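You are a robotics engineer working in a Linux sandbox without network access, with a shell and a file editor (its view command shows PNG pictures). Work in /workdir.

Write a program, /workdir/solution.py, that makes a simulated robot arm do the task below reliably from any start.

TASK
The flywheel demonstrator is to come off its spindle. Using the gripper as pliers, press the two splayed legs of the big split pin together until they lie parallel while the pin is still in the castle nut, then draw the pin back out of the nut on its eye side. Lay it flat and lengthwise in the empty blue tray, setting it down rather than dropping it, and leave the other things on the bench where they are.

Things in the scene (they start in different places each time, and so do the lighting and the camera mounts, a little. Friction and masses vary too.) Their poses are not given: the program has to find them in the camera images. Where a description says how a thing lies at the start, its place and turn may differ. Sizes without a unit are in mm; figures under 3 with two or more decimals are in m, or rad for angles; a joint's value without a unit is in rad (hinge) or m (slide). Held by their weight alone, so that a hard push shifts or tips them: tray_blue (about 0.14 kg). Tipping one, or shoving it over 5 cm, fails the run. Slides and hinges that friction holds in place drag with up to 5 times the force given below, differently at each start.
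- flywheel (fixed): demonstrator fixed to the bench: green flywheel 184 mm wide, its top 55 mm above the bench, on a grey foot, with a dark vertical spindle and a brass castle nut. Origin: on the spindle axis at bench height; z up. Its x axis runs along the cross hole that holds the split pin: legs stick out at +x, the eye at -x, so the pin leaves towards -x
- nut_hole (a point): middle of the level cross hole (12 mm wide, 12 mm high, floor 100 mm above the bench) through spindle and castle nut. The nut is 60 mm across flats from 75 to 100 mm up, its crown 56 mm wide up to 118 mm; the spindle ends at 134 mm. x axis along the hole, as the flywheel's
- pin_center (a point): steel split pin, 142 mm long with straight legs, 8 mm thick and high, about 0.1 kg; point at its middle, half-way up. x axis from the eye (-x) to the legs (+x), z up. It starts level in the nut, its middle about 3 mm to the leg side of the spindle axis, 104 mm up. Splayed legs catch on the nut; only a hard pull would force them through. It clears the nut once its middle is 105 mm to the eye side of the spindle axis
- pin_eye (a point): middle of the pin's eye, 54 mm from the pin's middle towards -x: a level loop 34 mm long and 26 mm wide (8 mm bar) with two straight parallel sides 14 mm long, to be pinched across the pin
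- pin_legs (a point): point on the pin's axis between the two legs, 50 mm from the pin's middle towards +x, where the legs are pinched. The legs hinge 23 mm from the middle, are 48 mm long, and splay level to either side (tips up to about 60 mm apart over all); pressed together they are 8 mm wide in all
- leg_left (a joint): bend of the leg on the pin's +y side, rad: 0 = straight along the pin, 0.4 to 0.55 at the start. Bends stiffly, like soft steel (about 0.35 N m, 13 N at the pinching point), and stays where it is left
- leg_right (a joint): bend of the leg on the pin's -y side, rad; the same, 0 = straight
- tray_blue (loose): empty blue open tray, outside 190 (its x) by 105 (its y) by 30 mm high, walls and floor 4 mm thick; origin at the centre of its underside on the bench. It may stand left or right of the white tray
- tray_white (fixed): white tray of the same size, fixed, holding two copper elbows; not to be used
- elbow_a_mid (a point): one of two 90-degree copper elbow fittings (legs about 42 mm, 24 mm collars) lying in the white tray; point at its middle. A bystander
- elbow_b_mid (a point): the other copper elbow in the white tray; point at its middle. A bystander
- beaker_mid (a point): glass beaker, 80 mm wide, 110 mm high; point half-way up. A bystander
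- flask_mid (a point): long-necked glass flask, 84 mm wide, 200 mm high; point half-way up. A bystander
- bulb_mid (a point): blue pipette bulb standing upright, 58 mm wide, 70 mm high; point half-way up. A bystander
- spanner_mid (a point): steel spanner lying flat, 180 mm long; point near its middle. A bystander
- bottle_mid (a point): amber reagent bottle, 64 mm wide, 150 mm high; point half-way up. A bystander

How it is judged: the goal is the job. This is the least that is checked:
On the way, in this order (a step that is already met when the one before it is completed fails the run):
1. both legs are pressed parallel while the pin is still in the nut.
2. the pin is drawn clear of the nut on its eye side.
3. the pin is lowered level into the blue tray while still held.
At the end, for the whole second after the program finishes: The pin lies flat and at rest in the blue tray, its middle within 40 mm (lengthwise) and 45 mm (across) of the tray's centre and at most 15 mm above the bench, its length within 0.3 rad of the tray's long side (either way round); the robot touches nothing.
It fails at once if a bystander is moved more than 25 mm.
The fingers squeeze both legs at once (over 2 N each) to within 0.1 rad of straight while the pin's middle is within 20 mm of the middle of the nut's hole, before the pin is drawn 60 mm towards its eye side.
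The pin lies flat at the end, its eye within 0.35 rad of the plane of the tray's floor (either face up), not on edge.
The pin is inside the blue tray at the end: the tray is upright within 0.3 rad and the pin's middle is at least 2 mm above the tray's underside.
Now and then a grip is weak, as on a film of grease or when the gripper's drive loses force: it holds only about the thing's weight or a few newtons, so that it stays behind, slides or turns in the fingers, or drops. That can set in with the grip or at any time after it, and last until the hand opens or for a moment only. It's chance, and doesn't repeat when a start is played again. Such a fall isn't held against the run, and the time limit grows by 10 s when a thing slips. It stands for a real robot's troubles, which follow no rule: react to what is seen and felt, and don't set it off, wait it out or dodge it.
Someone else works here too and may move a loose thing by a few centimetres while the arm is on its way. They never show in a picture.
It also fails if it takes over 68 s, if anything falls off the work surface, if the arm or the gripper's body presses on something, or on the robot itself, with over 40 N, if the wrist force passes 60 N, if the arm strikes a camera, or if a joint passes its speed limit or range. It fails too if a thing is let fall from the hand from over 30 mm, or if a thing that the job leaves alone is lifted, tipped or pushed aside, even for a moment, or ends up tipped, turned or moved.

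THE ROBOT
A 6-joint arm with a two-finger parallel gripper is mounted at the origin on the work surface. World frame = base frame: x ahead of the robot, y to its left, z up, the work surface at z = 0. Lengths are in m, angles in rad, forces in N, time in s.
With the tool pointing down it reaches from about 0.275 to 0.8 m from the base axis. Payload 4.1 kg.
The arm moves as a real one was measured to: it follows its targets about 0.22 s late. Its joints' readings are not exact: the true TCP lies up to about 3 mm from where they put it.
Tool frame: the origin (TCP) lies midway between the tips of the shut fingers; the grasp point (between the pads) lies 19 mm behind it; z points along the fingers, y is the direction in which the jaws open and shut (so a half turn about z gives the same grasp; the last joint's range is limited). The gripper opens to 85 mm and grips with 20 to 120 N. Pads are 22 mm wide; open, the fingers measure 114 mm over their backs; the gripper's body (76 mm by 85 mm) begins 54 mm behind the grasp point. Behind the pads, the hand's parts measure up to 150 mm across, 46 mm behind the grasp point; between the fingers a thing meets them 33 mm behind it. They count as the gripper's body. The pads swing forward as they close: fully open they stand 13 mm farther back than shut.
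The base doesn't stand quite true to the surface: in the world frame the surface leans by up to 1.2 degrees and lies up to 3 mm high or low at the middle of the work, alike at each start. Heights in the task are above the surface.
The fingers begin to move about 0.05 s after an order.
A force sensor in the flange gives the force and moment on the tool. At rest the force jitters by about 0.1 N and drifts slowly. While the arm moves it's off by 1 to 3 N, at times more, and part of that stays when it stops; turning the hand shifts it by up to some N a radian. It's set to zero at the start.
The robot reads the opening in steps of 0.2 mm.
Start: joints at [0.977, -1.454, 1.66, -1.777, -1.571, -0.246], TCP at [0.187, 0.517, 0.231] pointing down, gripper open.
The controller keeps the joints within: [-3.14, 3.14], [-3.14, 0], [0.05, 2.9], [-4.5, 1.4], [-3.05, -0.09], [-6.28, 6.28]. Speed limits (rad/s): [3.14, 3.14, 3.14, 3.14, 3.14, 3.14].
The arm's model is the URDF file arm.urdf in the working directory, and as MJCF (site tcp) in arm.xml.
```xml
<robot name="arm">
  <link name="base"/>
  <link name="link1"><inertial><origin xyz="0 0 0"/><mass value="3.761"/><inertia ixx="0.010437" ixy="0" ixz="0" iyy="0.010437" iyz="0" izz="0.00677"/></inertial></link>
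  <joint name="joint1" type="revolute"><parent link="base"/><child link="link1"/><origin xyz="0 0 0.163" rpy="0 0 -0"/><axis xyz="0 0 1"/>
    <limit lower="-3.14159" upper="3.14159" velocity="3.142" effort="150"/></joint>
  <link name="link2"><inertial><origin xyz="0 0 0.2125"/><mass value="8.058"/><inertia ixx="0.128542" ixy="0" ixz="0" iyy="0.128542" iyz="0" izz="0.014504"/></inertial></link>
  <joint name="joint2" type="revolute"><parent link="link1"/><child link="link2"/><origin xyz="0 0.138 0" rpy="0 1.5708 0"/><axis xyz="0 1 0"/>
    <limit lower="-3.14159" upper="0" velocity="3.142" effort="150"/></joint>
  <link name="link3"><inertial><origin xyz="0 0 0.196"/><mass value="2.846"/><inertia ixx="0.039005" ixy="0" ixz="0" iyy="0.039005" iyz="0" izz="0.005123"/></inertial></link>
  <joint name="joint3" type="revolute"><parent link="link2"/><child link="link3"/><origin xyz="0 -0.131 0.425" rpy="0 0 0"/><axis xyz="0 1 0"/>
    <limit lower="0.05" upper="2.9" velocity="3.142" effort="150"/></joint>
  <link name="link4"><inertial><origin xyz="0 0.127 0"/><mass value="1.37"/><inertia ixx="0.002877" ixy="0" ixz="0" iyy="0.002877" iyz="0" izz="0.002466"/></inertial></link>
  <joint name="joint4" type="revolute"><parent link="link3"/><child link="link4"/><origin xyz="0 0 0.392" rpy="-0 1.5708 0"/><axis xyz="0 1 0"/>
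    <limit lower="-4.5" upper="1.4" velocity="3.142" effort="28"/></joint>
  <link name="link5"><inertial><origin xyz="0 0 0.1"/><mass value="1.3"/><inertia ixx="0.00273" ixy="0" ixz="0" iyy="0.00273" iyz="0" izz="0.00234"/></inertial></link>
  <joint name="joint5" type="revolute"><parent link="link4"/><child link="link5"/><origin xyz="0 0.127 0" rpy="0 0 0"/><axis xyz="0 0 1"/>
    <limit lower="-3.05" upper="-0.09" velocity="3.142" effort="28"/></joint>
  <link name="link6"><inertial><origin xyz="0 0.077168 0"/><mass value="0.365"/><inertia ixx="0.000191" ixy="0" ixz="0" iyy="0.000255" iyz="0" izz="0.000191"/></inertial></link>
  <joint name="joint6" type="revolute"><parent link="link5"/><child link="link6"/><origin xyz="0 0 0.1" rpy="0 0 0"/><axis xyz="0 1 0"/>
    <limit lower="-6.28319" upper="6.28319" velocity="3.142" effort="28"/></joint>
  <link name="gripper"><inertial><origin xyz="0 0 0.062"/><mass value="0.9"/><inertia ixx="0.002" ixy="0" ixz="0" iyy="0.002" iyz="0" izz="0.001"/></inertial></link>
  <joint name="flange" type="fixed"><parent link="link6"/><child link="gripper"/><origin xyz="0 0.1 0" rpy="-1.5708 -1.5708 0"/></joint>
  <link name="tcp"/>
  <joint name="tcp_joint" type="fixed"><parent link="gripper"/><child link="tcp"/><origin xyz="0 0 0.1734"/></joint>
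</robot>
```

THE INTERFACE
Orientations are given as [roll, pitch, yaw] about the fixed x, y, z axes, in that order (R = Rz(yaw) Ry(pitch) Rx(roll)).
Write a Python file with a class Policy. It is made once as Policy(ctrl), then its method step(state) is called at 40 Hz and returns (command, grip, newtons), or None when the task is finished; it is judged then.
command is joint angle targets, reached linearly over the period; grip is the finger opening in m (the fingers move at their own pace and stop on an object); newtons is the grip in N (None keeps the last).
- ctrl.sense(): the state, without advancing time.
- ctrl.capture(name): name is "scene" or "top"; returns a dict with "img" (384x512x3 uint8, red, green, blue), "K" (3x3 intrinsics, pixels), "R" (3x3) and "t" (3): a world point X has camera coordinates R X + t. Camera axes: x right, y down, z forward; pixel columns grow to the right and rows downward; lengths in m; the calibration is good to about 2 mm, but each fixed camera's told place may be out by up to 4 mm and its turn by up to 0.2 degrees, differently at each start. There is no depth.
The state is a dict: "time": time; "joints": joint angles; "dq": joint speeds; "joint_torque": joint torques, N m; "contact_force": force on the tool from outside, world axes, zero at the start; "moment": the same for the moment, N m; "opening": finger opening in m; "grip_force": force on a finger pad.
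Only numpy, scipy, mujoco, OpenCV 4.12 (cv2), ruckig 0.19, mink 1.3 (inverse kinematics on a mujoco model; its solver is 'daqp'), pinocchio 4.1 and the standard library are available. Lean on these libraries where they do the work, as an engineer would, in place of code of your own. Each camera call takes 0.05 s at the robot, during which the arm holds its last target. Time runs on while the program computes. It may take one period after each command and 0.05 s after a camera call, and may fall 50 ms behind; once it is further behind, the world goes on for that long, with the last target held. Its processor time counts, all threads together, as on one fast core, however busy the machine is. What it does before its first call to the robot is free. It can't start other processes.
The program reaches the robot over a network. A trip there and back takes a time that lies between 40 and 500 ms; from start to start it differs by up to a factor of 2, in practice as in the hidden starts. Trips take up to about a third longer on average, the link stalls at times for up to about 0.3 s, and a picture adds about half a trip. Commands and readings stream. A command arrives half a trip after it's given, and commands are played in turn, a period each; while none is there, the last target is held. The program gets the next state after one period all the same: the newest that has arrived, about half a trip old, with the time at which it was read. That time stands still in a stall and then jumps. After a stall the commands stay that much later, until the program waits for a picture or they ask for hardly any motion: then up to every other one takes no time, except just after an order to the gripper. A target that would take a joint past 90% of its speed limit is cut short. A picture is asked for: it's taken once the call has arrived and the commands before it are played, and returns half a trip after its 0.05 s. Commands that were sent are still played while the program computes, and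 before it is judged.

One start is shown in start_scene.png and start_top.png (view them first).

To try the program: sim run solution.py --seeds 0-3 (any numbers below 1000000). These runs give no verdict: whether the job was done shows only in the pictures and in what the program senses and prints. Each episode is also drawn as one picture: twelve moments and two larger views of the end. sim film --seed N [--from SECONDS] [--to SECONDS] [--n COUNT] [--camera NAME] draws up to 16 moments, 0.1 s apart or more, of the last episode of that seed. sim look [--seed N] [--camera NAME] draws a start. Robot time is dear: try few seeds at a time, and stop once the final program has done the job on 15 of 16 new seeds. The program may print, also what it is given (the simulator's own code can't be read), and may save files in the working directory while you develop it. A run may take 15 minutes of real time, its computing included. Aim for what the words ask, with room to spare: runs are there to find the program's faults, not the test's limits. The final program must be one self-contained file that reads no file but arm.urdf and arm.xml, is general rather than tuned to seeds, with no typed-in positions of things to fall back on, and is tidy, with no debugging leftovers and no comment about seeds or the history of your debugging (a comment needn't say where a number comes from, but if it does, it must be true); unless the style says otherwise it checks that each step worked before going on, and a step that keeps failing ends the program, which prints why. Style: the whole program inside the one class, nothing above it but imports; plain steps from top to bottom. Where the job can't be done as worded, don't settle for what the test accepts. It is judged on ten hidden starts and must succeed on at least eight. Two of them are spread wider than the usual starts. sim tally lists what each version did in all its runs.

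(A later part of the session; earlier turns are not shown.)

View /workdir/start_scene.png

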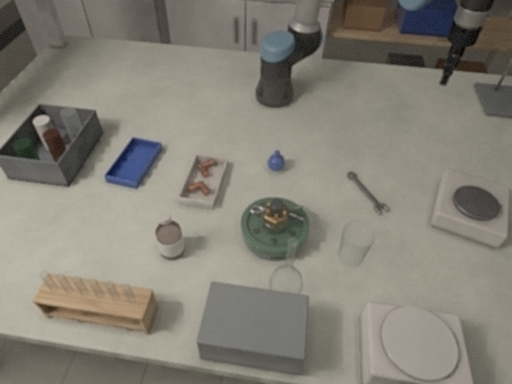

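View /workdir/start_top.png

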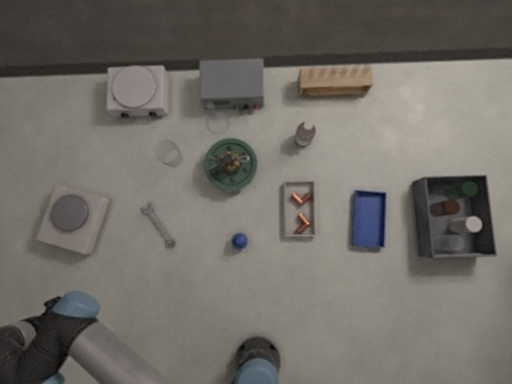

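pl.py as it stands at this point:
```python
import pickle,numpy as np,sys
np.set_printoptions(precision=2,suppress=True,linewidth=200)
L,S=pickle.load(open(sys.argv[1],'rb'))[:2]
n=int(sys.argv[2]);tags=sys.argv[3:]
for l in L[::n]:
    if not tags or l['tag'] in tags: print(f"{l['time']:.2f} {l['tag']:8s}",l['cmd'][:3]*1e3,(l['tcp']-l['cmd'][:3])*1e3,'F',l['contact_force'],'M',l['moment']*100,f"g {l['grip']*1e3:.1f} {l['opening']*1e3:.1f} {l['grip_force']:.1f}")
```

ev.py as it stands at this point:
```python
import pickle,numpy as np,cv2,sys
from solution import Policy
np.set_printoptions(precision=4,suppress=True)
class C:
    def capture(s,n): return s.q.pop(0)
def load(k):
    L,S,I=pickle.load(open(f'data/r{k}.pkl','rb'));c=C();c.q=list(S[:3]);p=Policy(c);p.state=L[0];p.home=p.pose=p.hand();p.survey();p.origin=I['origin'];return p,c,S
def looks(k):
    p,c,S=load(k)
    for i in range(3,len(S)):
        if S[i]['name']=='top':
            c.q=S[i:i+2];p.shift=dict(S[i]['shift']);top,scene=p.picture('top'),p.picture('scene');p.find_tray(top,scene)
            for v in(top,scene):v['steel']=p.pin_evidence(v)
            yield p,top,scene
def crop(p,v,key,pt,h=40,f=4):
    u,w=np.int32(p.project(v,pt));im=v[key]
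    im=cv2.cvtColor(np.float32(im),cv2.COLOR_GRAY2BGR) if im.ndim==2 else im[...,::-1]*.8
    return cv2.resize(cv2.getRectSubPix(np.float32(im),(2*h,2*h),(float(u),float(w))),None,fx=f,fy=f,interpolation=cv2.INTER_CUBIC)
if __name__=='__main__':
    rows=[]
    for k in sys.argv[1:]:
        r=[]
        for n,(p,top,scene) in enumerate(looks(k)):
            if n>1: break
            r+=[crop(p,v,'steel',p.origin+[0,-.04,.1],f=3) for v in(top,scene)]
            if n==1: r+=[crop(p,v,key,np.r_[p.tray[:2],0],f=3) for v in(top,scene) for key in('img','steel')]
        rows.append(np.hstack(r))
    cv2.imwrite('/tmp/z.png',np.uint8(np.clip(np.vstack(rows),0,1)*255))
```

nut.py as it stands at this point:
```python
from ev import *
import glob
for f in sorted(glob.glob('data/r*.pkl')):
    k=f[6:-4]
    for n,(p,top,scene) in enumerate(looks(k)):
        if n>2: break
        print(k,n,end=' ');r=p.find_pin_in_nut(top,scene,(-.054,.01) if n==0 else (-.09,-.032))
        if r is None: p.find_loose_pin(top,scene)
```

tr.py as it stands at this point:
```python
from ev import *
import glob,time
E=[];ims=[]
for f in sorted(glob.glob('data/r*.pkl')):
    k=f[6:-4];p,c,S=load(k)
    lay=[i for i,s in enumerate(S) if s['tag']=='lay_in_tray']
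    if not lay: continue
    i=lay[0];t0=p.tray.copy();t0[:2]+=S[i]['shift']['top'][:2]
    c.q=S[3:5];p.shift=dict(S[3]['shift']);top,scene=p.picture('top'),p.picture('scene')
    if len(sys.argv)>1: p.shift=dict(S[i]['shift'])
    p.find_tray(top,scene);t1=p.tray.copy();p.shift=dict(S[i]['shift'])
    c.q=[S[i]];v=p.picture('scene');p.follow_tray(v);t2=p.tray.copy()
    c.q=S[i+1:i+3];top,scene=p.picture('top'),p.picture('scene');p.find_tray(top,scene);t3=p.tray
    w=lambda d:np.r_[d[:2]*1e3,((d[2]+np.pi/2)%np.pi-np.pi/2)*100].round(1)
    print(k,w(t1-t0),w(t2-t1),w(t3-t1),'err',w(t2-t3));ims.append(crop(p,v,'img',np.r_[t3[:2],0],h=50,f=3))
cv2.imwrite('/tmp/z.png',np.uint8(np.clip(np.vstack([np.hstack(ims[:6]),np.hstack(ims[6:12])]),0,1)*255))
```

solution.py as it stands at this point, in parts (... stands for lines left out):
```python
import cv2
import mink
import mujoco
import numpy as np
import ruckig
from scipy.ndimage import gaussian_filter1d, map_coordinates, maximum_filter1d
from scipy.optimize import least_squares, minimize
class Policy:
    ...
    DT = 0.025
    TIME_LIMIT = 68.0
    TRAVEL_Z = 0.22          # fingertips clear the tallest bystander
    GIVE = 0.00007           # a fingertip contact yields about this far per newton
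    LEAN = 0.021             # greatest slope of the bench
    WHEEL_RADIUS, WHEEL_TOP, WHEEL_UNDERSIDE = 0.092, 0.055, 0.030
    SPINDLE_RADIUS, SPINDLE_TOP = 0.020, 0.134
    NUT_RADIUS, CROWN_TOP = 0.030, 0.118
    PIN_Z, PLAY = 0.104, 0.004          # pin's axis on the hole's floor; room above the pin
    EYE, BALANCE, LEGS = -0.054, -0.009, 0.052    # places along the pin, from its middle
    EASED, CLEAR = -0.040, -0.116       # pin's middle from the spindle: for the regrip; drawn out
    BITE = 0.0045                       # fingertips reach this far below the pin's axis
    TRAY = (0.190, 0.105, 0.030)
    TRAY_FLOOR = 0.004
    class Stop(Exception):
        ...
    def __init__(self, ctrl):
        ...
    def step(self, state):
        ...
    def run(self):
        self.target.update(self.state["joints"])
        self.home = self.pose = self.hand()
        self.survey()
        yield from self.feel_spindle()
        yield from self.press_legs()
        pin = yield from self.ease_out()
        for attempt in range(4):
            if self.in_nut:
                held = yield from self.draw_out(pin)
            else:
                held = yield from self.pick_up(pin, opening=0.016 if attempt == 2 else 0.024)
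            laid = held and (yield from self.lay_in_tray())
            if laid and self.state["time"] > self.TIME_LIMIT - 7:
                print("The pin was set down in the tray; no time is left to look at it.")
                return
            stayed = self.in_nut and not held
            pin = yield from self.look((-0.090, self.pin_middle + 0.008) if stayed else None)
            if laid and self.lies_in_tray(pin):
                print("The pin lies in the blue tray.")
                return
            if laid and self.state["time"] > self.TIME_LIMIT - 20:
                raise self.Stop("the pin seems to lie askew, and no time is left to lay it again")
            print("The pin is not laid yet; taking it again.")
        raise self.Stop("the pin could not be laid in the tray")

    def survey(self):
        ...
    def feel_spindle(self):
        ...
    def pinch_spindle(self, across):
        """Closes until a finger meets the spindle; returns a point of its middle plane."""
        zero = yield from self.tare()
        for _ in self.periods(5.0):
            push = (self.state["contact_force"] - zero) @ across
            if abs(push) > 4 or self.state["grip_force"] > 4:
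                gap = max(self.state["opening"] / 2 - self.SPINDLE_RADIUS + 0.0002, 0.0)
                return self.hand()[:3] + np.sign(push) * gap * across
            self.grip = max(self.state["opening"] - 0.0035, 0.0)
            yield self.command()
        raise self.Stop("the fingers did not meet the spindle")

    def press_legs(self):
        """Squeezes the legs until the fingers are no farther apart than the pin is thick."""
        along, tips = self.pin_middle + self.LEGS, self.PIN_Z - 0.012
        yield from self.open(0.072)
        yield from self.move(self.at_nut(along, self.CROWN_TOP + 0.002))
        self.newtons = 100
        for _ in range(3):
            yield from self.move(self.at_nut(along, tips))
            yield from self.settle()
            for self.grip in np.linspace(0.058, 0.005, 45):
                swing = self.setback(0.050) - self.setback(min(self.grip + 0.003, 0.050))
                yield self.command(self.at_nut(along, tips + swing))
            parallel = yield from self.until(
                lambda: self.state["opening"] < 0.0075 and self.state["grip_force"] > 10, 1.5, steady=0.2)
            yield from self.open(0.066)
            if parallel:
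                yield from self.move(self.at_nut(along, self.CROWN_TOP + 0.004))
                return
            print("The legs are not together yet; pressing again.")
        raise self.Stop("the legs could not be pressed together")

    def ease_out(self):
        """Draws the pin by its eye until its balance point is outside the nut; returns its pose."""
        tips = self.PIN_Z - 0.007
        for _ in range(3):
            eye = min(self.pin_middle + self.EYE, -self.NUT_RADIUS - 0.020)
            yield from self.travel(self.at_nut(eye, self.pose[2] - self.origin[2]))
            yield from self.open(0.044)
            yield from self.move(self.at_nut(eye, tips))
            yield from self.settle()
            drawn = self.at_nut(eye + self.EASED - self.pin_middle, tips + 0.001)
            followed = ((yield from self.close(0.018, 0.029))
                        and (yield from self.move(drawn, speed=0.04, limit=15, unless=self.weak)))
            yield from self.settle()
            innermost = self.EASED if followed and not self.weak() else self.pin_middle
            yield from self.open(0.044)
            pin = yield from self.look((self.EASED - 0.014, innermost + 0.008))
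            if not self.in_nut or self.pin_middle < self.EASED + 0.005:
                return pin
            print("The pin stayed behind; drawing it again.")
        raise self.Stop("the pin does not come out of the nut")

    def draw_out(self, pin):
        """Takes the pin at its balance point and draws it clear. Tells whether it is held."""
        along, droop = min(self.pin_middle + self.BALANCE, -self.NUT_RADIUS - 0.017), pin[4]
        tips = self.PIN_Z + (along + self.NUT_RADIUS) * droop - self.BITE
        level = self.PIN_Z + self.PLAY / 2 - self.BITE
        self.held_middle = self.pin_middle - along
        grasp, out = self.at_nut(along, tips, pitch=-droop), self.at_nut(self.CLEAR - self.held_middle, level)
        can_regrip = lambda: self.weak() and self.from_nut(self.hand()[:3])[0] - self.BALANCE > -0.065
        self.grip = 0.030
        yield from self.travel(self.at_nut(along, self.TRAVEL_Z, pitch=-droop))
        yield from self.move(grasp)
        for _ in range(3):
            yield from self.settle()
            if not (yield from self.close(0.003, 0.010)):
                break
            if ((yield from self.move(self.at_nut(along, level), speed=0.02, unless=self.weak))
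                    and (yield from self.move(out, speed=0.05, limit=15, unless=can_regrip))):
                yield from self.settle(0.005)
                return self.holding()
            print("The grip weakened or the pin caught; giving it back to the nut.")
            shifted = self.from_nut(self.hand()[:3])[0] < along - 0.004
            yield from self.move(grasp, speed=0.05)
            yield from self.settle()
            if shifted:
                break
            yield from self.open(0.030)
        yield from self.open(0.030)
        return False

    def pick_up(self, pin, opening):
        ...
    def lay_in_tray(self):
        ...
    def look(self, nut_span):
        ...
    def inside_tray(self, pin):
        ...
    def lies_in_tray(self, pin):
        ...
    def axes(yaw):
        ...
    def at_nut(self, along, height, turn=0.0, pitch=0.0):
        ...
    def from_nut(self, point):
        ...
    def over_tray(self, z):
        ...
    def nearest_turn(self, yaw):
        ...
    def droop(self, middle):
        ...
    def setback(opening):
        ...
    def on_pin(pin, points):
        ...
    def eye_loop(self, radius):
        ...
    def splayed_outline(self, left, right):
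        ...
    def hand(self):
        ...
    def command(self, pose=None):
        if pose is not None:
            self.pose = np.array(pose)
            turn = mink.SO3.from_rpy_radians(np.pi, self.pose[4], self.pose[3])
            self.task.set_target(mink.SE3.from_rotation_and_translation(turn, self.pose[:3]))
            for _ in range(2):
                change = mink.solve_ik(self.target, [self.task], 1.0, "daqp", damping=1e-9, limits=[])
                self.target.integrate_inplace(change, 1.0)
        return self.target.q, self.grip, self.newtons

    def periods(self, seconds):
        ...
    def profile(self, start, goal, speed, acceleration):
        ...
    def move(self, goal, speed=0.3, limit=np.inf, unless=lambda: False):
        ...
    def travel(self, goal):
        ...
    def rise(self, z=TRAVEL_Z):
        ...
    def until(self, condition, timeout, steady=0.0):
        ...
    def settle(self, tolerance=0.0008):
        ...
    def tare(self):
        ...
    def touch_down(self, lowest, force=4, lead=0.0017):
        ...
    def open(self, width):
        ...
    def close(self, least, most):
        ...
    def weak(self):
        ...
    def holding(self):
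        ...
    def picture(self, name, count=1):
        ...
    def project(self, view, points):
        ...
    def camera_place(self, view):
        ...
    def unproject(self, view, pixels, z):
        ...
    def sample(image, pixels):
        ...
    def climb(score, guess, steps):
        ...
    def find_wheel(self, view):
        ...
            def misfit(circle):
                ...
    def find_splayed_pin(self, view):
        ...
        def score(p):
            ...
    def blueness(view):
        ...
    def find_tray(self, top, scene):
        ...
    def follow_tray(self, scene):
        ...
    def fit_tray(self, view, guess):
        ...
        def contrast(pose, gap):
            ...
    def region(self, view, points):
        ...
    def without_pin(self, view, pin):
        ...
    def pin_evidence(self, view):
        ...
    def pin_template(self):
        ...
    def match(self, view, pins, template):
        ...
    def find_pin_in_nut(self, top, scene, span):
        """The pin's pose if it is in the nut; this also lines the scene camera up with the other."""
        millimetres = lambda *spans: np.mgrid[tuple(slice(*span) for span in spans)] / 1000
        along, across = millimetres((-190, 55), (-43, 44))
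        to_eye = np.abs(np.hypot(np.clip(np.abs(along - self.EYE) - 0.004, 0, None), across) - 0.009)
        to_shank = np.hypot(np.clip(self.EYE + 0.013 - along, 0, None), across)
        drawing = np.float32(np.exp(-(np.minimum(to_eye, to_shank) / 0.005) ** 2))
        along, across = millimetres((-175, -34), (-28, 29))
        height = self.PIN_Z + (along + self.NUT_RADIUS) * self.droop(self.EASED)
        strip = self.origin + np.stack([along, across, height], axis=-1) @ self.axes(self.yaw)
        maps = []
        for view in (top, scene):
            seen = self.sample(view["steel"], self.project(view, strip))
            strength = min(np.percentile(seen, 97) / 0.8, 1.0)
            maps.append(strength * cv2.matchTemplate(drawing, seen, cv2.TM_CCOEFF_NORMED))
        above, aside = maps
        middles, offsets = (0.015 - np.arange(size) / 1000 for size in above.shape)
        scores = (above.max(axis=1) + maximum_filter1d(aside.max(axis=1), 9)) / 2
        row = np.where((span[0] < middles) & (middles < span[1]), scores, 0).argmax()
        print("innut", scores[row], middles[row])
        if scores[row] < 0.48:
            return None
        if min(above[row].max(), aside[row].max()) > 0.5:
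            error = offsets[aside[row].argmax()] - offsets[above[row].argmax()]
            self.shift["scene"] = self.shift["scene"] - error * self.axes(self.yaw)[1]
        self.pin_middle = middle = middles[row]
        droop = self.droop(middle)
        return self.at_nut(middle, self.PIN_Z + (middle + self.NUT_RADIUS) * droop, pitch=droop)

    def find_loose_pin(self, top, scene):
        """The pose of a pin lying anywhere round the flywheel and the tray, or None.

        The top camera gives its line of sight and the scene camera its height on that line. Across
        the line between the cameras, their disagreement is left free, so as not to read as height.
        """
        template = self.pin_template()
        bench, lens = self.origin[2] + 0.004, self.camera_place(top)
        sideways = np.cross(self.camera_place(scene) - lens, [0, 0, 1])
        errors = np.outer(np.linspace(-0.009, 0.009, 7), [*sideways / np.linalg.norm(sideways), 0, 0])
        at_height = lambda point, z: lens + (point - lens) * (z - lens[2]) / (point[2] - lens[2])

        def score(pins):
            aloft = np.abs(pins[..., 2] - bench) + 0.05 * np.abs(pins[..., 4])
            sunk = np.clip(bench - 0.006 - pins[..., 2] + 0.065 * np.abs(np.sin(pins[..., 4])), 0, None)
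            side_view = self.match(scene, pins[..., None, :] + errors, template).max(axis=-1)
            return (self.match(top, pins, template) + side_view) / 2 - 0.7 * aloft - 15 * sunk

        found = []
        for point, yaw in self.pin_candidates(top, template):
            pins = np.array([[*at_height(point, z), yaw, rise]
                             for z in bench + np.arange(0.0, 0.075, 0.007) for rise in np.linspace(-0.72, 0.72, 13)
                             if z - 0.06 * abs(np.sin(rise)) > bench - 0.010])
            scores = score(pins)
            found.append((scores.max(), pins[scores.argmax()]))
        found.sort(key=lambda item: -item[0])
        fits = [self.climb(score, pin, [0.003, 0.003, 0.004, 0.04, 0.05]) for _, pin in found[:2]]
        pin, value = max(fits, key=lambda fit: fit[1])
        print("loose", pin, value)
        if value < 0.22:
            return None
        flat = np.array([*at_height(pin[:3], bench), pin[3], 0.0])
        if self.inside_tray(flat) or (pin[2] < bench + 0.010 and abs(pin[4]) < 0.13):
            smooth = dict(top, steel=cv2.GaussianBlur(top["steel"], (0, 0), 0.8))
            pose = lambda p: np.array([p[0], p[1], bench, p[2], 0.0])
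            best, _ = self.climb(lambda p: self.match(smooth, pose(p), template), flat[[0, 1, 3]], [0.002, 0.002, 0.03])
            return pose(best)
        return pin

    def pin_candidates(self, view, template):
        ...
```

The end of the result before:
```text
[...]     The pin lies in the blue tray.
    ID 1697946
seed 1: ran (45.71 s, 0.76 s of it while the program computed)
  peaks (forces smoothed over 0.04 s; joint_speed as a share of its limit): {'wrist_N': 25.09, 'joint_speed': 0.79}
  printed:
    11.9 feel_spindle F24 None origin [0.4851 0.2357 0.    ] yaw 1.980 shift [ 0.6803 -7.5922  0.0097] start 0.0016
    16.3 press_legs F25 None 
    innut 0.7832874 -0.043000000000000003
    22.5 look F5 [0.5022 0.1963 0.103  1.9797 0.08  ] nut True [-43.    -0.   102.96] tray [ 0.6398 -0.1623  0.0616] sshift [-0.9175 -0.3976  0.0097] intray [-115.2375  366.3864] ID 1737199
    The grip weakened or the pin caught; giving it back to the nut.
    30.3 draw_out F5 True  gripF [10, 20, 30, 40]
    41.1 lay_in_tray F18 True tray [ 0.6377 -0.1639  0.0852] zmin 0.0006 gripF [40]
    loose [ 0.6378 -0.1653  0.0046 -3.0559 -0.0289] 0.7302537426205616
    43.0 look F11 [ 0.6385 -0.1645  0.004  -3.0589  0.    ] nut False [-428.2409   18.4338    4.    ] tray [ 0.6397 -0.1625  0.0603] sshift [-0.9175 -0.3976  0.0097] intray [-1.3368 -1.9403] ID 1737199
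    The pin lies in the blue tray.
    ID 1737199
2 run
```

```bash
cd /workdir; python3 pl.py data/r1712138.pkl 2 press_legs | cut -c1-150 | awk 'NR<8 || NR>36'; python3 pl.py data/r1712138.pkl 1 feel_spindle | tail -8
```

```text
13.07 press_legs [431.98  37.8  117.65] [-0.31 -0.01 -0.03] F [-11.46  -0.33  10.24] M [  5.7  269.71  -3.65] g 72.0 41.4 4.6
13.12 press_legs [431.98  37.8  117.65] [-0.37 -0.01  0.02] F [-10.93  -0.7    8.35] M [  1.67 245.13  -3.55] g 72.0 41.2 4.2
13.18 press_legs [431.98  37.8  117.65] [-0.38 -0.01  0.03] F [-10.51  -0.74   8.09] M [  1.03 239.08  -3.06] g 72.0 41.2 4.1
13.22 press_legs [431.98  37.8  117.65] [-0.72 -0.04  0.01] F [-27.22  -0.4   25.84] M [ 16.12 713.47  -5.58] g 72.0 39.6 12.3
13.28 press_legs [431.98  37.8  117.65] [-0.21  0.02  0.13] F [-1.89 -0.45  0.7 ] M [ 1.43 -3.6  -2.73] g 72.0 45.5 0.0
13.32 press_legs [431.98  37.8  117.65] [-0.    0.01  0.09] F [-2.37 -0.45  0.32] M [ 0.68  2.19 -2.19] g 72.0 52.8 0.0
13.38 press_legs [431.98  37.8  117.65] [-0.    0.    0.03] F [-2.29 -0.36  0.01] M [ 0.82  2.89 -2.83] g 72.0 60.2 0.0
14.88 press_legs [429.47  90.74  89.65] [-0.01 -0.02  0.56] F [-2.4  -0.63  0.11] M [-0.56  2.48 -2.25] g 56.8 71.9 0.0
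14.93 press_legs [429.47  90.74  89.65] [-0.   -0.01  0.37] F [-2.12 -0.63  0.16] M [ 0.24  1.74 -2.83] g 54.4 71.9 0.0
14.97 press_legs [429.47  90.74  89.65] [-0.01 -0.01  0.23] F [-2.09 -0.64  0.38] M [ 1.34  1.68 -2.38] g 52.0 71.9 0.0
15.03 press_legs [429.47  90.74  89.65] [-0.01 -0.01  0.15] F [-1.91 -0.77  0.15] M [-0.19  0.82 -2.19] g 49.6 71.9 0.0
15.07 press_legs [429.47  90.74  89.65] [ 0.  -0.   0.1] F [-1.89 -0.49  0.19] M [-0.42  0.93 -2.78] g 47.2 66.2 0.0
15.12 press_legs [429.47  90.74  90.06] [ 0.   -0.   -0.34] F [-2.2  -0.84  0.38] M [-0.47  1.42 -3.01] g 44.8 59.1 0.0
15.18 press_legs [429.47  90.74  90.47] [-0.    0.   -0.78] F [-2.16 -0.87  0.26] M [ 0.01  0.67 -2.43] g 42.3 52.6 0.0
15.22 press_legs [429.47  90.74  90.85] [-0.   -0.   -1.17] F [-2.05 -0.69  0.57] M [ 0.47  1.83 -3.14] g 39.9 49.8 0.0
15.28 press_legs [429.47  90.74  91.2 ] [-0.    0.   -1.53] F [-1.6  -0.52  0.9 ] M [ 7.53  1.24 -2.75] g 37.5 47.4 1.8
15.32 press_legs [429.47  90.74  91.52] [ 0.03  0.03 -1.79] F [-2.32  0.06  1.38] M [11.88  3.97 -2.12] g 35.1 45.4 17.7
15.38 press_legs [429.47  90.74  91.81] [ 0.04  0.03 -1.97] F [-1.74 -0.24  1.6 ] M [10.93 -2.61 -2.62] g 32.7 43.1 21.3
15.43 press_legs [429.47  90.74  92.08] [ 0.03  0.04 -2.04] F [-1.98 -0.12  1.32] M [12.7  -1.6  -1.04] g 30.3 40.6 21.2
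15.47 press_legs [429.47  90.74  92.31] [-0.03  0.05 -2.07] F [-4.08  0.18  1.25] M [ 19.58  50.24 -16.25] g 27.9 38.3 22.0
15.53 press_legs [429.47  90.74  92.52] [-0.17  0.08 -2.08] F [-5.37  0.24  1.5 ] M [ 24.46  90.13 -25.66] g 25.5 35.8 22.5
15.57 press_legs [429.47  90.74  92.71] [-0.28  0.1  -2.03] F [-5.69  0.52  1.36] M [ 22.66 101.94 -29.98] g 23.1 33.5 22.6
15.62 press_legs [429.47  90.74  92.87] [-0.32  0.1  -1.92] F [-6.6  -0.12  0.92] M [ 20.23 106.91 -30.48] g 20.7 31.0 22.6
15.68 press_legs [429.47  90.74  93.  ] [-0.34  0.09 -1.78] F [-5.86 -0.4   0.75] M [ 15.26 109.27 -31.55] g 18.2 28.5 22.6
15.72 press_legs [429.47  90.74  93.11] [-0.36  0.07 -1.62] F [-6.21 -0.26  0.51] M [  9.82 108.41 -31.23] g 15.8 26.2 22.6
15.78 press_legs [429.47  90.74  93.19] [-0.36  0.05 -1.45] F [-5.56 -0.59  0.7 ] M [  3.02 106.29 -32.4 ] g 13.4 23.8 22.6
15.82 press_legs [429.47  90.74  93.24] [-0.33  0.05 -1.26] F [-5.05 -0.15  0.68] M [  4.78  90.   -25.18] g 11.0 21.4 23.4
15.88 press_legs [429.47  90.74  93.27] [-0.24  0.04 -1.02] F [-4.11 -0.46  1.24] M [  4.03  61.03 -17.37] g 8.6 19.0 23.9
15.93 press_legs [429.47  90.74  93.28] [-0.14  0.03 -0.77] F [-3.49 -0.4   1.18] M [  3.68  39.04 -10.82] g 6.2 16.7 24.3
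15.97 press_legs [429.47  90.74  93.27] [-0.07  0.03 -0.55] F [-2.68 -0.51  1.04] M [ 3.63 23.35 -8.11] g 5.0 14.2 24.6
16.02 press_legs [429.47  90.74  93.27] [-0.05  0.02 -0.41] F [-2.15 -0.82 -0.1 ] M [ 3.16  8.92 -4.64] g 5.0 11.9 24.9
16.07 press_legs [429.47  90.74  93.27] [-0.02  0.02 -0.29] F [-1.83 -0.64  0.18] M [ 1.49 -1.76 -1.55] g 5.0 9.4 25.8
16.12 press_legs [429.47  90.74  93.27] [-0.    0.01 -0.21] F [-2.2  -0.67 -0.86] M [ 4.53 10.87 -5.51] g 5.0 7.1 29.3
16.18 press_legs [429.47  90.74  93.27] [-0.05  0.02 -0.18] F [-1.88 -0.29 -0.78] M [ 5.59  3.13 -2.21] g 5.0 5.8 38.5
16.23 press_legs [429.47  90.74  93.27] [-0.06  0.02 -0.14] F [-1.64 -0.6  -0.54] M [ 6.51  1.47 -2.04] g 5.0 5.8 38.8
16.27 press_legs [429.47  90.74  93.27] [-0.05  0.02 -0.11] F [-1.7  -0.58 -0.54] M [ 5.34  0.79 -2.33] g 5.0 5.8 38.8
16.32 press_legs [429.47  90.74  93.27] [-0.05  0.02 -0.09] F [-1.88 -0.8  -0.82] M [ 6.02  2.18 -2.57] g 66.0 5.8 38.8
16.38 press_legs [429.47  90.74  93.27] [-0.06  0.02 -0.08] F [-1.55 -0.51 -0.91] M [ 5.68  1.67 -2.11] g 66.0 5.8 38.8
16.43 press_legs [429.47  90.74  93.27] [-0.06  0.02 -0.08] F [-1.84 -0.63 -1.08] M [ 5.92  1.27 -2.55] g 66.0 5.8 38.8
16.48 press_legs [429.47  90.74  93.27] [-0.06  0.02 -0.07] F [-1.7  -0.56 -0.69] M [ 5.62  1.5  -1.64] g 66.0 5.8 38.8
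16.52 press_legs [429.47  90.74  93.27] [-0.05  0.02 -0.06] F [-1.98 -0.7  -0.13] M [ 1.33  1.87 -1.8 ] g 66.0 8.2 0.0
16.57 press_legs [429.47  90.74  93.27] [-0.01 -0.   -0.02] F [-1.72 -0.55  0.3 ] M [ 0.06  2.37 -3.11] g 66.0 15.3 0.0
16.62 press_legs [429.47  90.74  93.27] [-0.   -0.   -0.01] F [-1.68 -0.6   0.21] M [ 0.23  1.98 -2.18] g 66.0 22.9 0.0
16.68 press_legs [429.47  90.74  93.27] [-0.01 -0.   -0.01] F [-1.73 -0.49  0.2 ] M [-0.21  1.09 -1.99] g 66.0 30.4 0.0
16.73 press_legs [429.47  90.74  93.27] [-0. -0. -0.] F [-1.85 -0.58  0.35] M [ 0.17  2.33 -2.9 ] g 66.0 37.8 0.0
16.77 press_legs [429.47  90.74  93.27] [-0.    0.01 -0.01] F [-1.73 -0.6   0.23] M [-0.52  2.34 -2.88] g 66.0 45.2 0.0
16.82 press_legs [429.47  90.74  93.27] [-0.    0.   -0.01] F [-1.97 -0.68  0.26] M [ 0.14  1.6  -2.4 ] g 66.0 52.8 0.0
16.88 press_legs [429.47  90.74  93.27] [-0.   -0.   -0.01] F [-1.88 -0.74  0.21] M [-0.77  1.14 -2.62] g 66.0 60.1 0.0
16.93 press_legs [429.47  90.74  93.52] [-0.   -0.   -0.25] F [-1.92 -0.72  0.37] M [ 0.17  2.02 -2.94] g 66.0 65.7 0.0
16.98 press_legs [429.47  90.74  95.27] [ 0.01  0.   -2.  ] F [-1.82 -0.71 -0.21] M [-0.11  1.7  -2.16] g 66.0 66.0 0.0
17.02 press_legs [429.47  90.74  99.61] [-0.   -0.   -6.34] F [-1.98 -0.78  0.09] M [-1.08  1.09 -2.67] g 66.0 66.0 0.0
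17.07 press_legs [429.47  90.74 105.64] [  0.     0.   -12.37] F [-1.84 -0.73  0.1 ] M [-0.26  2.07 -2.76] g 66.0 66.0 0.0
17.12 press_legs [429.47  90.74 111.87] [ -0.    -0.   -18.59] F [-2.05 -0.76 -0.01] M [ 0.23  0.57 -2.67] g 66.0 66.0 0.0
17.18 press_legs [429.47  90.74 116.78] [ -0.06   0.   -23.4 ] F [-1.55 -0.63 -0.11] M [ 0.53  1.81 -2.66] g 66.0 66.0 0.0
17.23 press_legs [429.47  90.74 119.16] [ -0.08   0.   -25.17] F [-1.55 -0.78 -0.18] M [ 0.96  2.82 -2.73] g 66.0 66.0 0.0
17.27 press_legs [429.47  90.74 119.65] [ -0.13   0.   -24.12] F [-2.12 -0.72 -0.4 ] M [-0.3   2.29 -2.21] g 66.0 66.0 0.0
12.85 feel_spindle [431.98  37.8  117.65] [ 0. -0.  0.] F [-2.49 -0.68 -0.22] M [ 0.77  1.98 -3.11] g 41.5 45.0 0.0
12.88 feel_spindle [431.98  37.8  117.65] [ 0. -0. -0.] F [-2.18 -0.86 -0.09] M [ 0.22  2.37 -3.26] g 41.2 44.7 0.0
12.90 feel_spindle [431.98  37.8  117.65] [ 0. -0. -0.] F [-2.44 -0.74  0.13] M [-0.03  1.75 -2.56] g 41.2 44.7 0.0
12.93 feel_spindle [431.98  37.8  117.65] [ 0. -0. -0.] F [-2.26 -0.81  0.02] M [-0.78  1.76 -3.23] g 41.2 44.7 0.0
12.95 feel_spindle [431.98  37.8  117.65] [0. 0. 0.] F [-2.17 -0.69  0.23] M [-0.09  1.39 -3.28] g 41.2 44.7 0.0
12.97 feel_spindle [431.98  37.8  117.65] [-0.  0. -0.] F [-2.34 -0.39  0.18] M [-0.17  2.45 -2.96] g 41.2 44.7 0.0
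12.99 feel_spindle [431.98  37.8  117.65] [ 0. -0.  0.] F [-2.07 -0.76  0.15] M [ 0.19  3.18 -2.97] g 40.6 44.1 0.0
13.03 feel_spindle [431.98  37.8  117.65] [-0. -0.  0.] F [-2.94 -0.59  0.92] M [ 0.51 32.69 -2.56] g 39.1 42.6 0.6
```

```bash
cd /workdir; python3 - <<'E'
s=open('solution.py').read()
def rep(a,b):
    global s
    assert s.count(a)==1,(a,s.count(a)); s=s.replace(a,b)
rep('self.state["opening"] - 0.0035','self.state["opening"] - 0.0028')
rep("< along - 0.004","< along - 0.0015")
rep('        print("innut", scores[row], middles[row])\n','')
rep('        print("loose", pin, value)\n','')
rep("self.TIME_LIMIT - 7","self.TIME_LIMIT - 8")
rep('''        for _ in range(3):
            top, scene = self''','''        for _ in range(2):
            top, scene = self''')
open('solution.py','w').write(s)
E
python3 - <<'E'
from ev import *
import glob
ims=[]
for f in sorted(glob.glob('data/r*.pkl')):
    k=f[6:-4];*_,(p,top,scene)=looks(k)
    r=p.find_loose_pin(top,scene)
    if r is None or not p.inside_tray(r): continue
    al,ac=np.mgrid[-80:80,-20:21]/1000;out=[]
    for v in(top,scene):
        px=p.project(v,p.on_pin(r,np.c_[al.ravel(),ac.ravel()]));im=p.sample(v['img'][...,0],px).reshape(al.shape)
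        w=np.clip(im-np.percentile(im,55,axis=1)[:,None],0,None)**2;c=(w*ac).sum(1)/(w.sum(1)+1e-9);a=al[:,0]
        sl=lambda lo,hi:np.polyfit(a[(a>lo)&(a<hi)],c[(a>lo)&(a<hi)],1)[0]
        out.append(round(sl(.025,.066)-sl(-.032,.023),3))
        if v is scene: ims.append(cv2.resize(im,None,fx=2,fy=3))
    print(k,out)
cv2.imwrite('/tmp/z.png',np.uint8(np.clip(np.hstack(ims),0,1)*255))
E
cat solution.py | sed -n 1,290p; awk 'length>115' solution.py
```

View /tmp/z.png

```text
1694772 [np.float64(-0.311), np.float64(0.019)]
1697946 [np.float64(-0.027), np.float64(-0.004)]
1698444 [np.float64(0.01), np.float64(-0.016)]
1701471 [np.float64(-0.004), np.float64(-0.004)]
1705729 [np.float64(-0.072), np.float64(0.021)]
1711386 [np.float64(-0.124), np.float64(0.007)]
1711594 [np.float64(-0.01), np.float64(-0.001)]
1712138 [np.float64(0.008), np.float64(-0.004)]
1713555 [np.float64(0.012), np.float64(-0.013)]
1714355 [np.float64(-0.006), np.float64(0.011)]
1719938 [np.float64(-0.019), np.float64(-0.011)]
1720140 [np.float64(0.033), np.float64(-0.001)]
1722205 [np.float64(0.019), np.float64(0.011)]
1722948 [np.float64(-0.001), np.float64(-0.012)]
1725877 [np.float64(0.654), np.float64(0.024)]
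1730004 [np.float64(0.025), np.float64(-0.026)]
1731409 [np.float64(0.001), np.float64(-0.009)]
1734060 [np.float64(-0.011), np.float64(-0.039)]
1735022 [np.float64(0.07), np.float64(-0.02)]
1737199 [np.float64(-0.016), np.float64(-0.01)]
1745456 [np.float64(-0.023), np.float64(0.284)]
1745462 [np.float64(-0.073), np.float64(0.011)]
1751839 [np.float64(0.16), np.float64(0.008)]
1755715 [np.float64(0.013), np.float64(-0.013)]
import cv2
import mink
import mujoco
import numpy as np
import ruckig
from scipy.ndimage import gaussian_filter1d, map_coordinates, maximum_filter1d
from scipy.optimize import least_squares, minimize


class Policy:
    """Presses a split pin's legs together, draws it from its nut and lays it in the blue tray.

    The steps are generators that yield one command a period. A hand pose is
    [x, y, z, yaw, pitch] of the fingertips; a pin pose is [x, y, z, yaw, rise] of the pin's
    middle, with yaw pointing to the legs and rise their angle above level.
    """

    DT = 0.025
    TIME_LIMIT = 68.0
    TRAVEL_Z = 0.22          # fingertips clear the tallest bystander
    GIVE = 0.00007           # a fingertip contact yields about this far per newton
    LEAN = 0.021             # greatest slope of the bench

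    WHEEL_RADIUS, WHEEL_TOP, WHEEL_UNDERSIDE = 0.092, 0.055, 0.030
    SPINDLE_RADIUS, SPINDLE_TOP = 0.020, 0.134
    NUT_RADIUS, CROWN_TOP = 0.030, 0.118
    PIN_Z, PLAY = 0.104, 0.004          # pin's axis on the hole's floor; room above the pin
    EYE, BALANCE, LEGS = -0.054, -0.009, 0.052    # places along the pin, from its middle
    EASED, CLEAR = -0.040, -0.116       # pin's middle from the spindle: for the regrip; drawn out
    BITE = 0.0045                       # fingertips reach this far below the pin's axis
    TRAY = (0.190, 0.105, 0.030)
    TRAY_FLOOR = 0.004

    class Stop(Exception):
        """A step keeps failing."""

    def __init__(self, ctrl):
        cv2.setNumThreads(1)
        self.ctrl = ctrl
        model = mujoco.MjModel.from_xml_path("arm.xml")
        self.target = mink.Configuration(model)
        self.measured = mink.Configuration(model)
        self.task = mink.FrameTask("tcp", "site", position_cost=1.0, orientation_cost=1.0)
        self.grip, self.newtons = 0.085, 20.0
        self.shift = {"top": np.zeros(3), "scene": np.zeros(3)}
        self.plan = self.run()

    def step(self, state):
        self.state = state
        try:
            return next(self.plan, None)
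        except self.Stop as why:
            print(f"Stopped at {state['time']:.1f} s: {why}")
            return None

    # ------------------------------------------------------------------ the job

    def run(self):
        self.target.update(self.state["joints"])
        self.home = self.pose = self.hand()
        self.survey()
        yield from self.feel_spindle()
        yield from self.press_legs()
        pin = yield from self.ease_out()
        for attempt in range(4):
            if self.in_nut:
                held = yield from self.draw_out(pin)
            else:
                held = yield from self.pick_up(pin, opening=0.016 if attempt == 2 else 0.024)
            laid = held and (yield from self.lay_in_tray())
            if laid and self.state["time"] > self.TIME_LIMIT - 8:
                print("The pin was set down in the tray; no time is left to look at it.")
                return
            stayed = self.in_nut and not held
            pin = yield from self.look((-0.090, self.pin_middle + 0.008) if stayed else None)
            if laid and self.lies_in_tray(pin):
                print("The pin lies in the blue tray.")
                return
            if laid and self.state["time"] > self.TIME_LIMIT - 20:
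                raise self.Stop("the pin seems to lie askew, and no time is left to lay it again")
            print("The pin is not laid yet; taking it again.")
        raise self.Stop("the pin could not be laid in the tray")

    def survey(self):
        """Finds the flywheel, the pin and the tray, and keeps the pictures to compare with."""
        top, scene = self.picture("top", 2), self.picture("scene")
        self.origin = np.append(self.find_wheel(top), 0.0)
        pin = self.find_splayed_pin(top)
        self.yaw = pin[3]
        self.pin_middle = self.from_nut(pin[:3])[0]
        self.find_tray(top, scene)
        self.background = {view["name"]: self.without_pin(view, pin) for view in (top, scene)}

    def feel_spindle(self):
        """Touches the spindle's top and sides: the cameras are coarser than the hole's play."""
        seen = self.origin.copy()
        self.grip = 0.0
        yield from self.travel(self.at_nut(0, self.TRAVEL_Z, turn=-np.pi / 2))
        yield from self.move(self.at_nut(0, self.SPINDLE_TOP + 0.010, turn=-np.pi / 2))
        yield from self.settle()
        height = yield from self.touch_down(self.SPINDLE_TOP - 0.012)
        if height is None:
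            raise self.Stop("the spindle is not where it was seen")
        self.origin[2] = height - self.SPINDLE_TOP
        yield from self.move(self.at_nut(0, self.SPINDLE_TOP + 0.004, turn=-np.pi / 2))
        for turn, opening in ((-np.pi / 2, 0.064), (0.0, 0.062)):
            yield from self.open(opening)
            yield from self.move(self.at_nut(0, self.CROWN_TOP + 0.002, turn=turn))
            yield from self.settle()
            across = self.axes(self.pose[3])[1]
            axis = yield from self.pinch_spindle(across)
            self.origin += across * ((axis - self.origin) @ across)
        self.shift = {"top": self.origin - seen, "scene": self.origin * [0, 0, 1]}
        self.tray[:2] += self.shift["top"][:2]
        self.tray_start = self.tray[:2].copy()
        self.bench_points = [self.origin]

    def pinch_spindle(self, across):
        """Closes until a finger meets the spindle; returns a point of its middle plane."""
        zero = yield from self.tare()
        for _ in self.periods(5.0):
            push = (self.state["contact_force"] - zero) @ across
            if abs(push) > 4 or self.state["grip_force"] > 4:
                gap = max(self.state["opening"] / 2 - self.SPINDLE_RADIUS + 0.0002, 0.0)
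                return self.hand()[:3] + np.sign(push) * gap * across
            self.grip = max(self.state["opening"] - 0.0028, 0.0)
            yield self.command()
        raise self.Stop("the fingers did not meet the spindle")

    def press_legs(self):
        """Squeezes the legs until the fingers are no farther apart than the pin is thick."""
        along, tips = self.pin_middle + self.LEGS, self.PIN_Z - 0.012
        yield from self.open(0.072)
        yield from self.move(self.at_nut(along, self.CROWN_TOP + 0.002))
        self.newtons = 100
        for _ in range(3):
            yield from self.move(self.at_nut(along, tips))
            yield from self.settle()
            for self.grip in np.linspace(0.058, 0.005, 45):
                swing = self.setback(0.050) - self.setback(min(self.grip + 0.003, 0.050))
                yield self.command(self.at_nut(along, tips + swing))
            parallel = yield from self.until(
                lambda: self.state["opening"] < 0.0075 and self.state["grip_force"] > 10, 1.5, steady=0.2)
            yield from self.open(0.066)
            if parallel:
                yield from self.move(self.at_nut(along, self.CROWN_TOP + 0.004))
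                return
            print("The legs are not together yet; pressing again.")
        raise self.Stop("the legs could not be pressed together")

    def ease_out(self):
        """Draws the pin by its eye until its balance point is outside the nut; returns its pose."""
        tips = self.PIN_Z - 0.007
        for _ in range(3):
            eye = min(self.pin_middle + self.EYE, -self.NUT_RADIUS - 0.020)
            yield from self.travel(self.at_nut(eye, self.pose[2] - self.origin[2]))
            yield from self.open(0.044)
            yield from self.move(self.at_nut(eye, tips))
            yield from self.settle()
            drawn = self.at_nut(eye + self.EASED - self.pin_middle, tips + 0.001)
            followed = ((yield from self.close(0.018, 0.029))
                        and (yield from self.move(drawn, speed=0.04, limit=15, unless=self.weak)))
            yield from self.settle()
            innermost = self.EASED if followed and not self.weak() else self.pin_middle
            yield from self.open(0.044)
            pin = yield from self.look((self.EASED - 0.014, innermost + 0.008))
            if not self.in_nut or self.pin_middle < self.EASED + 0.005:
                return pin
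            print("The pin stayed behind; drawing it again.")
        raise self.Stop("the pin does not come out of the nut")

    def draw_out(self, pin):
        """Takes the pin at its balance point and draws it clear. Tells whether it is held."""
        along, droop = min(self.pin_middle + self.BALANCE, -self.NUT_RADIUS - 0.017), pin[4]
        tips = self.PIN_Z + (along + self.NUT_RADIUS) * droop - self.BITE
        level = self.PIN_Z + self.PLAY / 2 - self.BITE
        self.held_middle = self.pin_middle - along
        grasp, out = self.at_nut(along, tips, pitch=-droop), self.at_nut(self.CLEAR - self.held_middle, level)
        can_regrip = lambda: self.weak() and self.from_nut(self.hand()[:3])[0] - self.BALANCE > -0.065
        self.grip = 0.030
        yield from self.travel(self.at_nut(along, self.TRAVEL_Z, pitch=-droop))
        yield from self.move(grasp)
        for _ in range(3):
            yield from self.settle()
            if not (yield from self.close(0.003, 0.010)):
                break
            if ((yield from self.move(self.at_nut(along, level), speed=0.02, unless=self.weak))
                    and (yield from self.move(out, speed=0.05, limit=15, unless=can_regrip))):
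                yield from self.settle(0.005)
                return self.holding()
            print("The grip weakened or the pin caught; giving it back to the nut.")
            shifted = self.from_nut(self.hand()[:3])[0] < along - 0.0015
            yield from self.move(grasp, speed=0.05)
            yield from self.settle()
            if shifted:
                break
            yield from self.open(0.030)
        yield from self.open(0.030)
        return False

    def pick_up(self, pin, opening):
        """Takes a fallen pin at its balance point, feeling down past any rim. Tells if it is held."""
        point = self.on_pin(pin, np.array([[self.BALANCE, 0.0]]))[0]
        yaw = self.nearest_turn(pin[3])
        sense = round(np.cos(yaw - pin[3]))
        pose = lambda z: np.array([point[0], point[1], z, yaw, -sense * np.clip(pin[4], -0.5, 0.5)])
        from_spindle = np.linalg.norm(point[:2] - self.origin[:2])
        if from_spindle < self.NUT_RADIUS + 0.022:
            raise self.Stop("the pin lies too close to the nut for the fingers")
        by_wheel = from_spindle < self.WHEEL_RADIUS + 0.030
        rim = self.origin[2] + (self.WHEEL_TOP if by_wheel else self.TRAY[2])
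        self.held_middle = -sense * self.BALANCE
        self.grip = opening
        yield from self.travel(pose(self.TRAVEL_Z))
        yield from self.move(pose(max(point[2], rim) + 0.007))
        yield from self.settle(0.0015)
        support = yield from self.touch_down(point[2] - 0.014, lead=0.0025)
        if support is not None:
            yield from self.move(pose(support + 0.0006))
            if pin[4] == 0 and abs(support - point[2]) < 0.014 and not by_wheel:
                self.bench_points.append(pose(support - self.TRAY_FLOOR * self.inside_tray(pin))[:3])
        yield from self.settle(0.0004)
        held = yield from self.close(0.003, 0.014)
        if not held:
            yield from self.open(opening)
        return held

    def lay_in_tray(self):
        """Carries the pin over and lets go once it rests on the tray's floor. Tells if it did."""
        distance = lambda point: np.linalg.norm(point[:2] - self.tray[:2])
        known = min(self.bench_points, key=distance)
        floor, doubt = known[2] + self.TRAY_FLOOR, 0.004 + self.LEAN * distance(known)
        if distance(self.pose) > 0.060:
            yield from self.rise()
            if not self.holding():
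                return False
            yield from self.travel(self.over_tray(self.TRAVEL_Z))
        else:
            yield from self.rise(floor + 0.070)
        for _ in range(3):
            if not self.holding():
                return False
            yield from self.move(self.over_tray(floor + 0.070))
            self.follow_tray(self.picture("scene"))
            yield from self.move(self.over_tray(floor + 0.045))
            if not self.holding():
                return False
            if (yield from self.move(self.over_tray(floor + doubt), speed=0.04, limit=12)):
                break
            print("The pin met something above the tray's floor; trying again.")
        else:
            raise self.Stop("the way down into the tray is blocked")
        yield from self.settle()
        if not self.holding():
            return False
        if (yield from self.touch_down(floor - doubt - 0.003, force=8)) is None:
            raise self.Stop("the tray's floor was not felt")
        yield from self.settle(0.0002)
        laid = self.holding()
        yield from self.open(0.022)
        yield from self.rise()
        return laid

    def look(self, nut_span):
        """Takes the arm out of the cameras' way, finds tray and pin; returns the pin's pose.

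        nut_span bounds the pin's middle along the hole, or is None if it has left the nut.
        """
        yield from self.rise()
        yield from self.travel(self.home)
        for _ in range(2):
            top, scene = self.picture("top"), self.picture("scene")
            for view in (top, scene):
                view["steel"] = self.pin_evidence(view)
            pin = self.find_pin_in_nut(top, scene, nut_span) if nut_span else None
            self.in_nut = pin is not None
            self.find_tray(top, scene)
            if pin is None:
                pin = self.find_loose_pin(top, scene)
            if pin is not None:
                return pin
        raise self.Stop("the pin is not to be seen")

    def inside_tray(self, pin):
        ends = self.on_pin(pin, np.array([[-0.071, 0.0], [0.071, 0.0]]))[:, :2] - self.tray[:2]
        return bool((np.abs(ends @ self.axes(self.tray[2])[:2, :2].T) < np.divide(self.TRAY[:2], 2)).all())

    def lies_in_tray(self, pin):
        return self.inside_tray(pin) and abs(np.sin(pin[3] - self.tray[2])) < 0.22

            best, _ = self.climb(lambda p: self.match(smooth, pose(p), template), flat[[0, 1, 3]], [0.002, 0.002, 0.03])
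```

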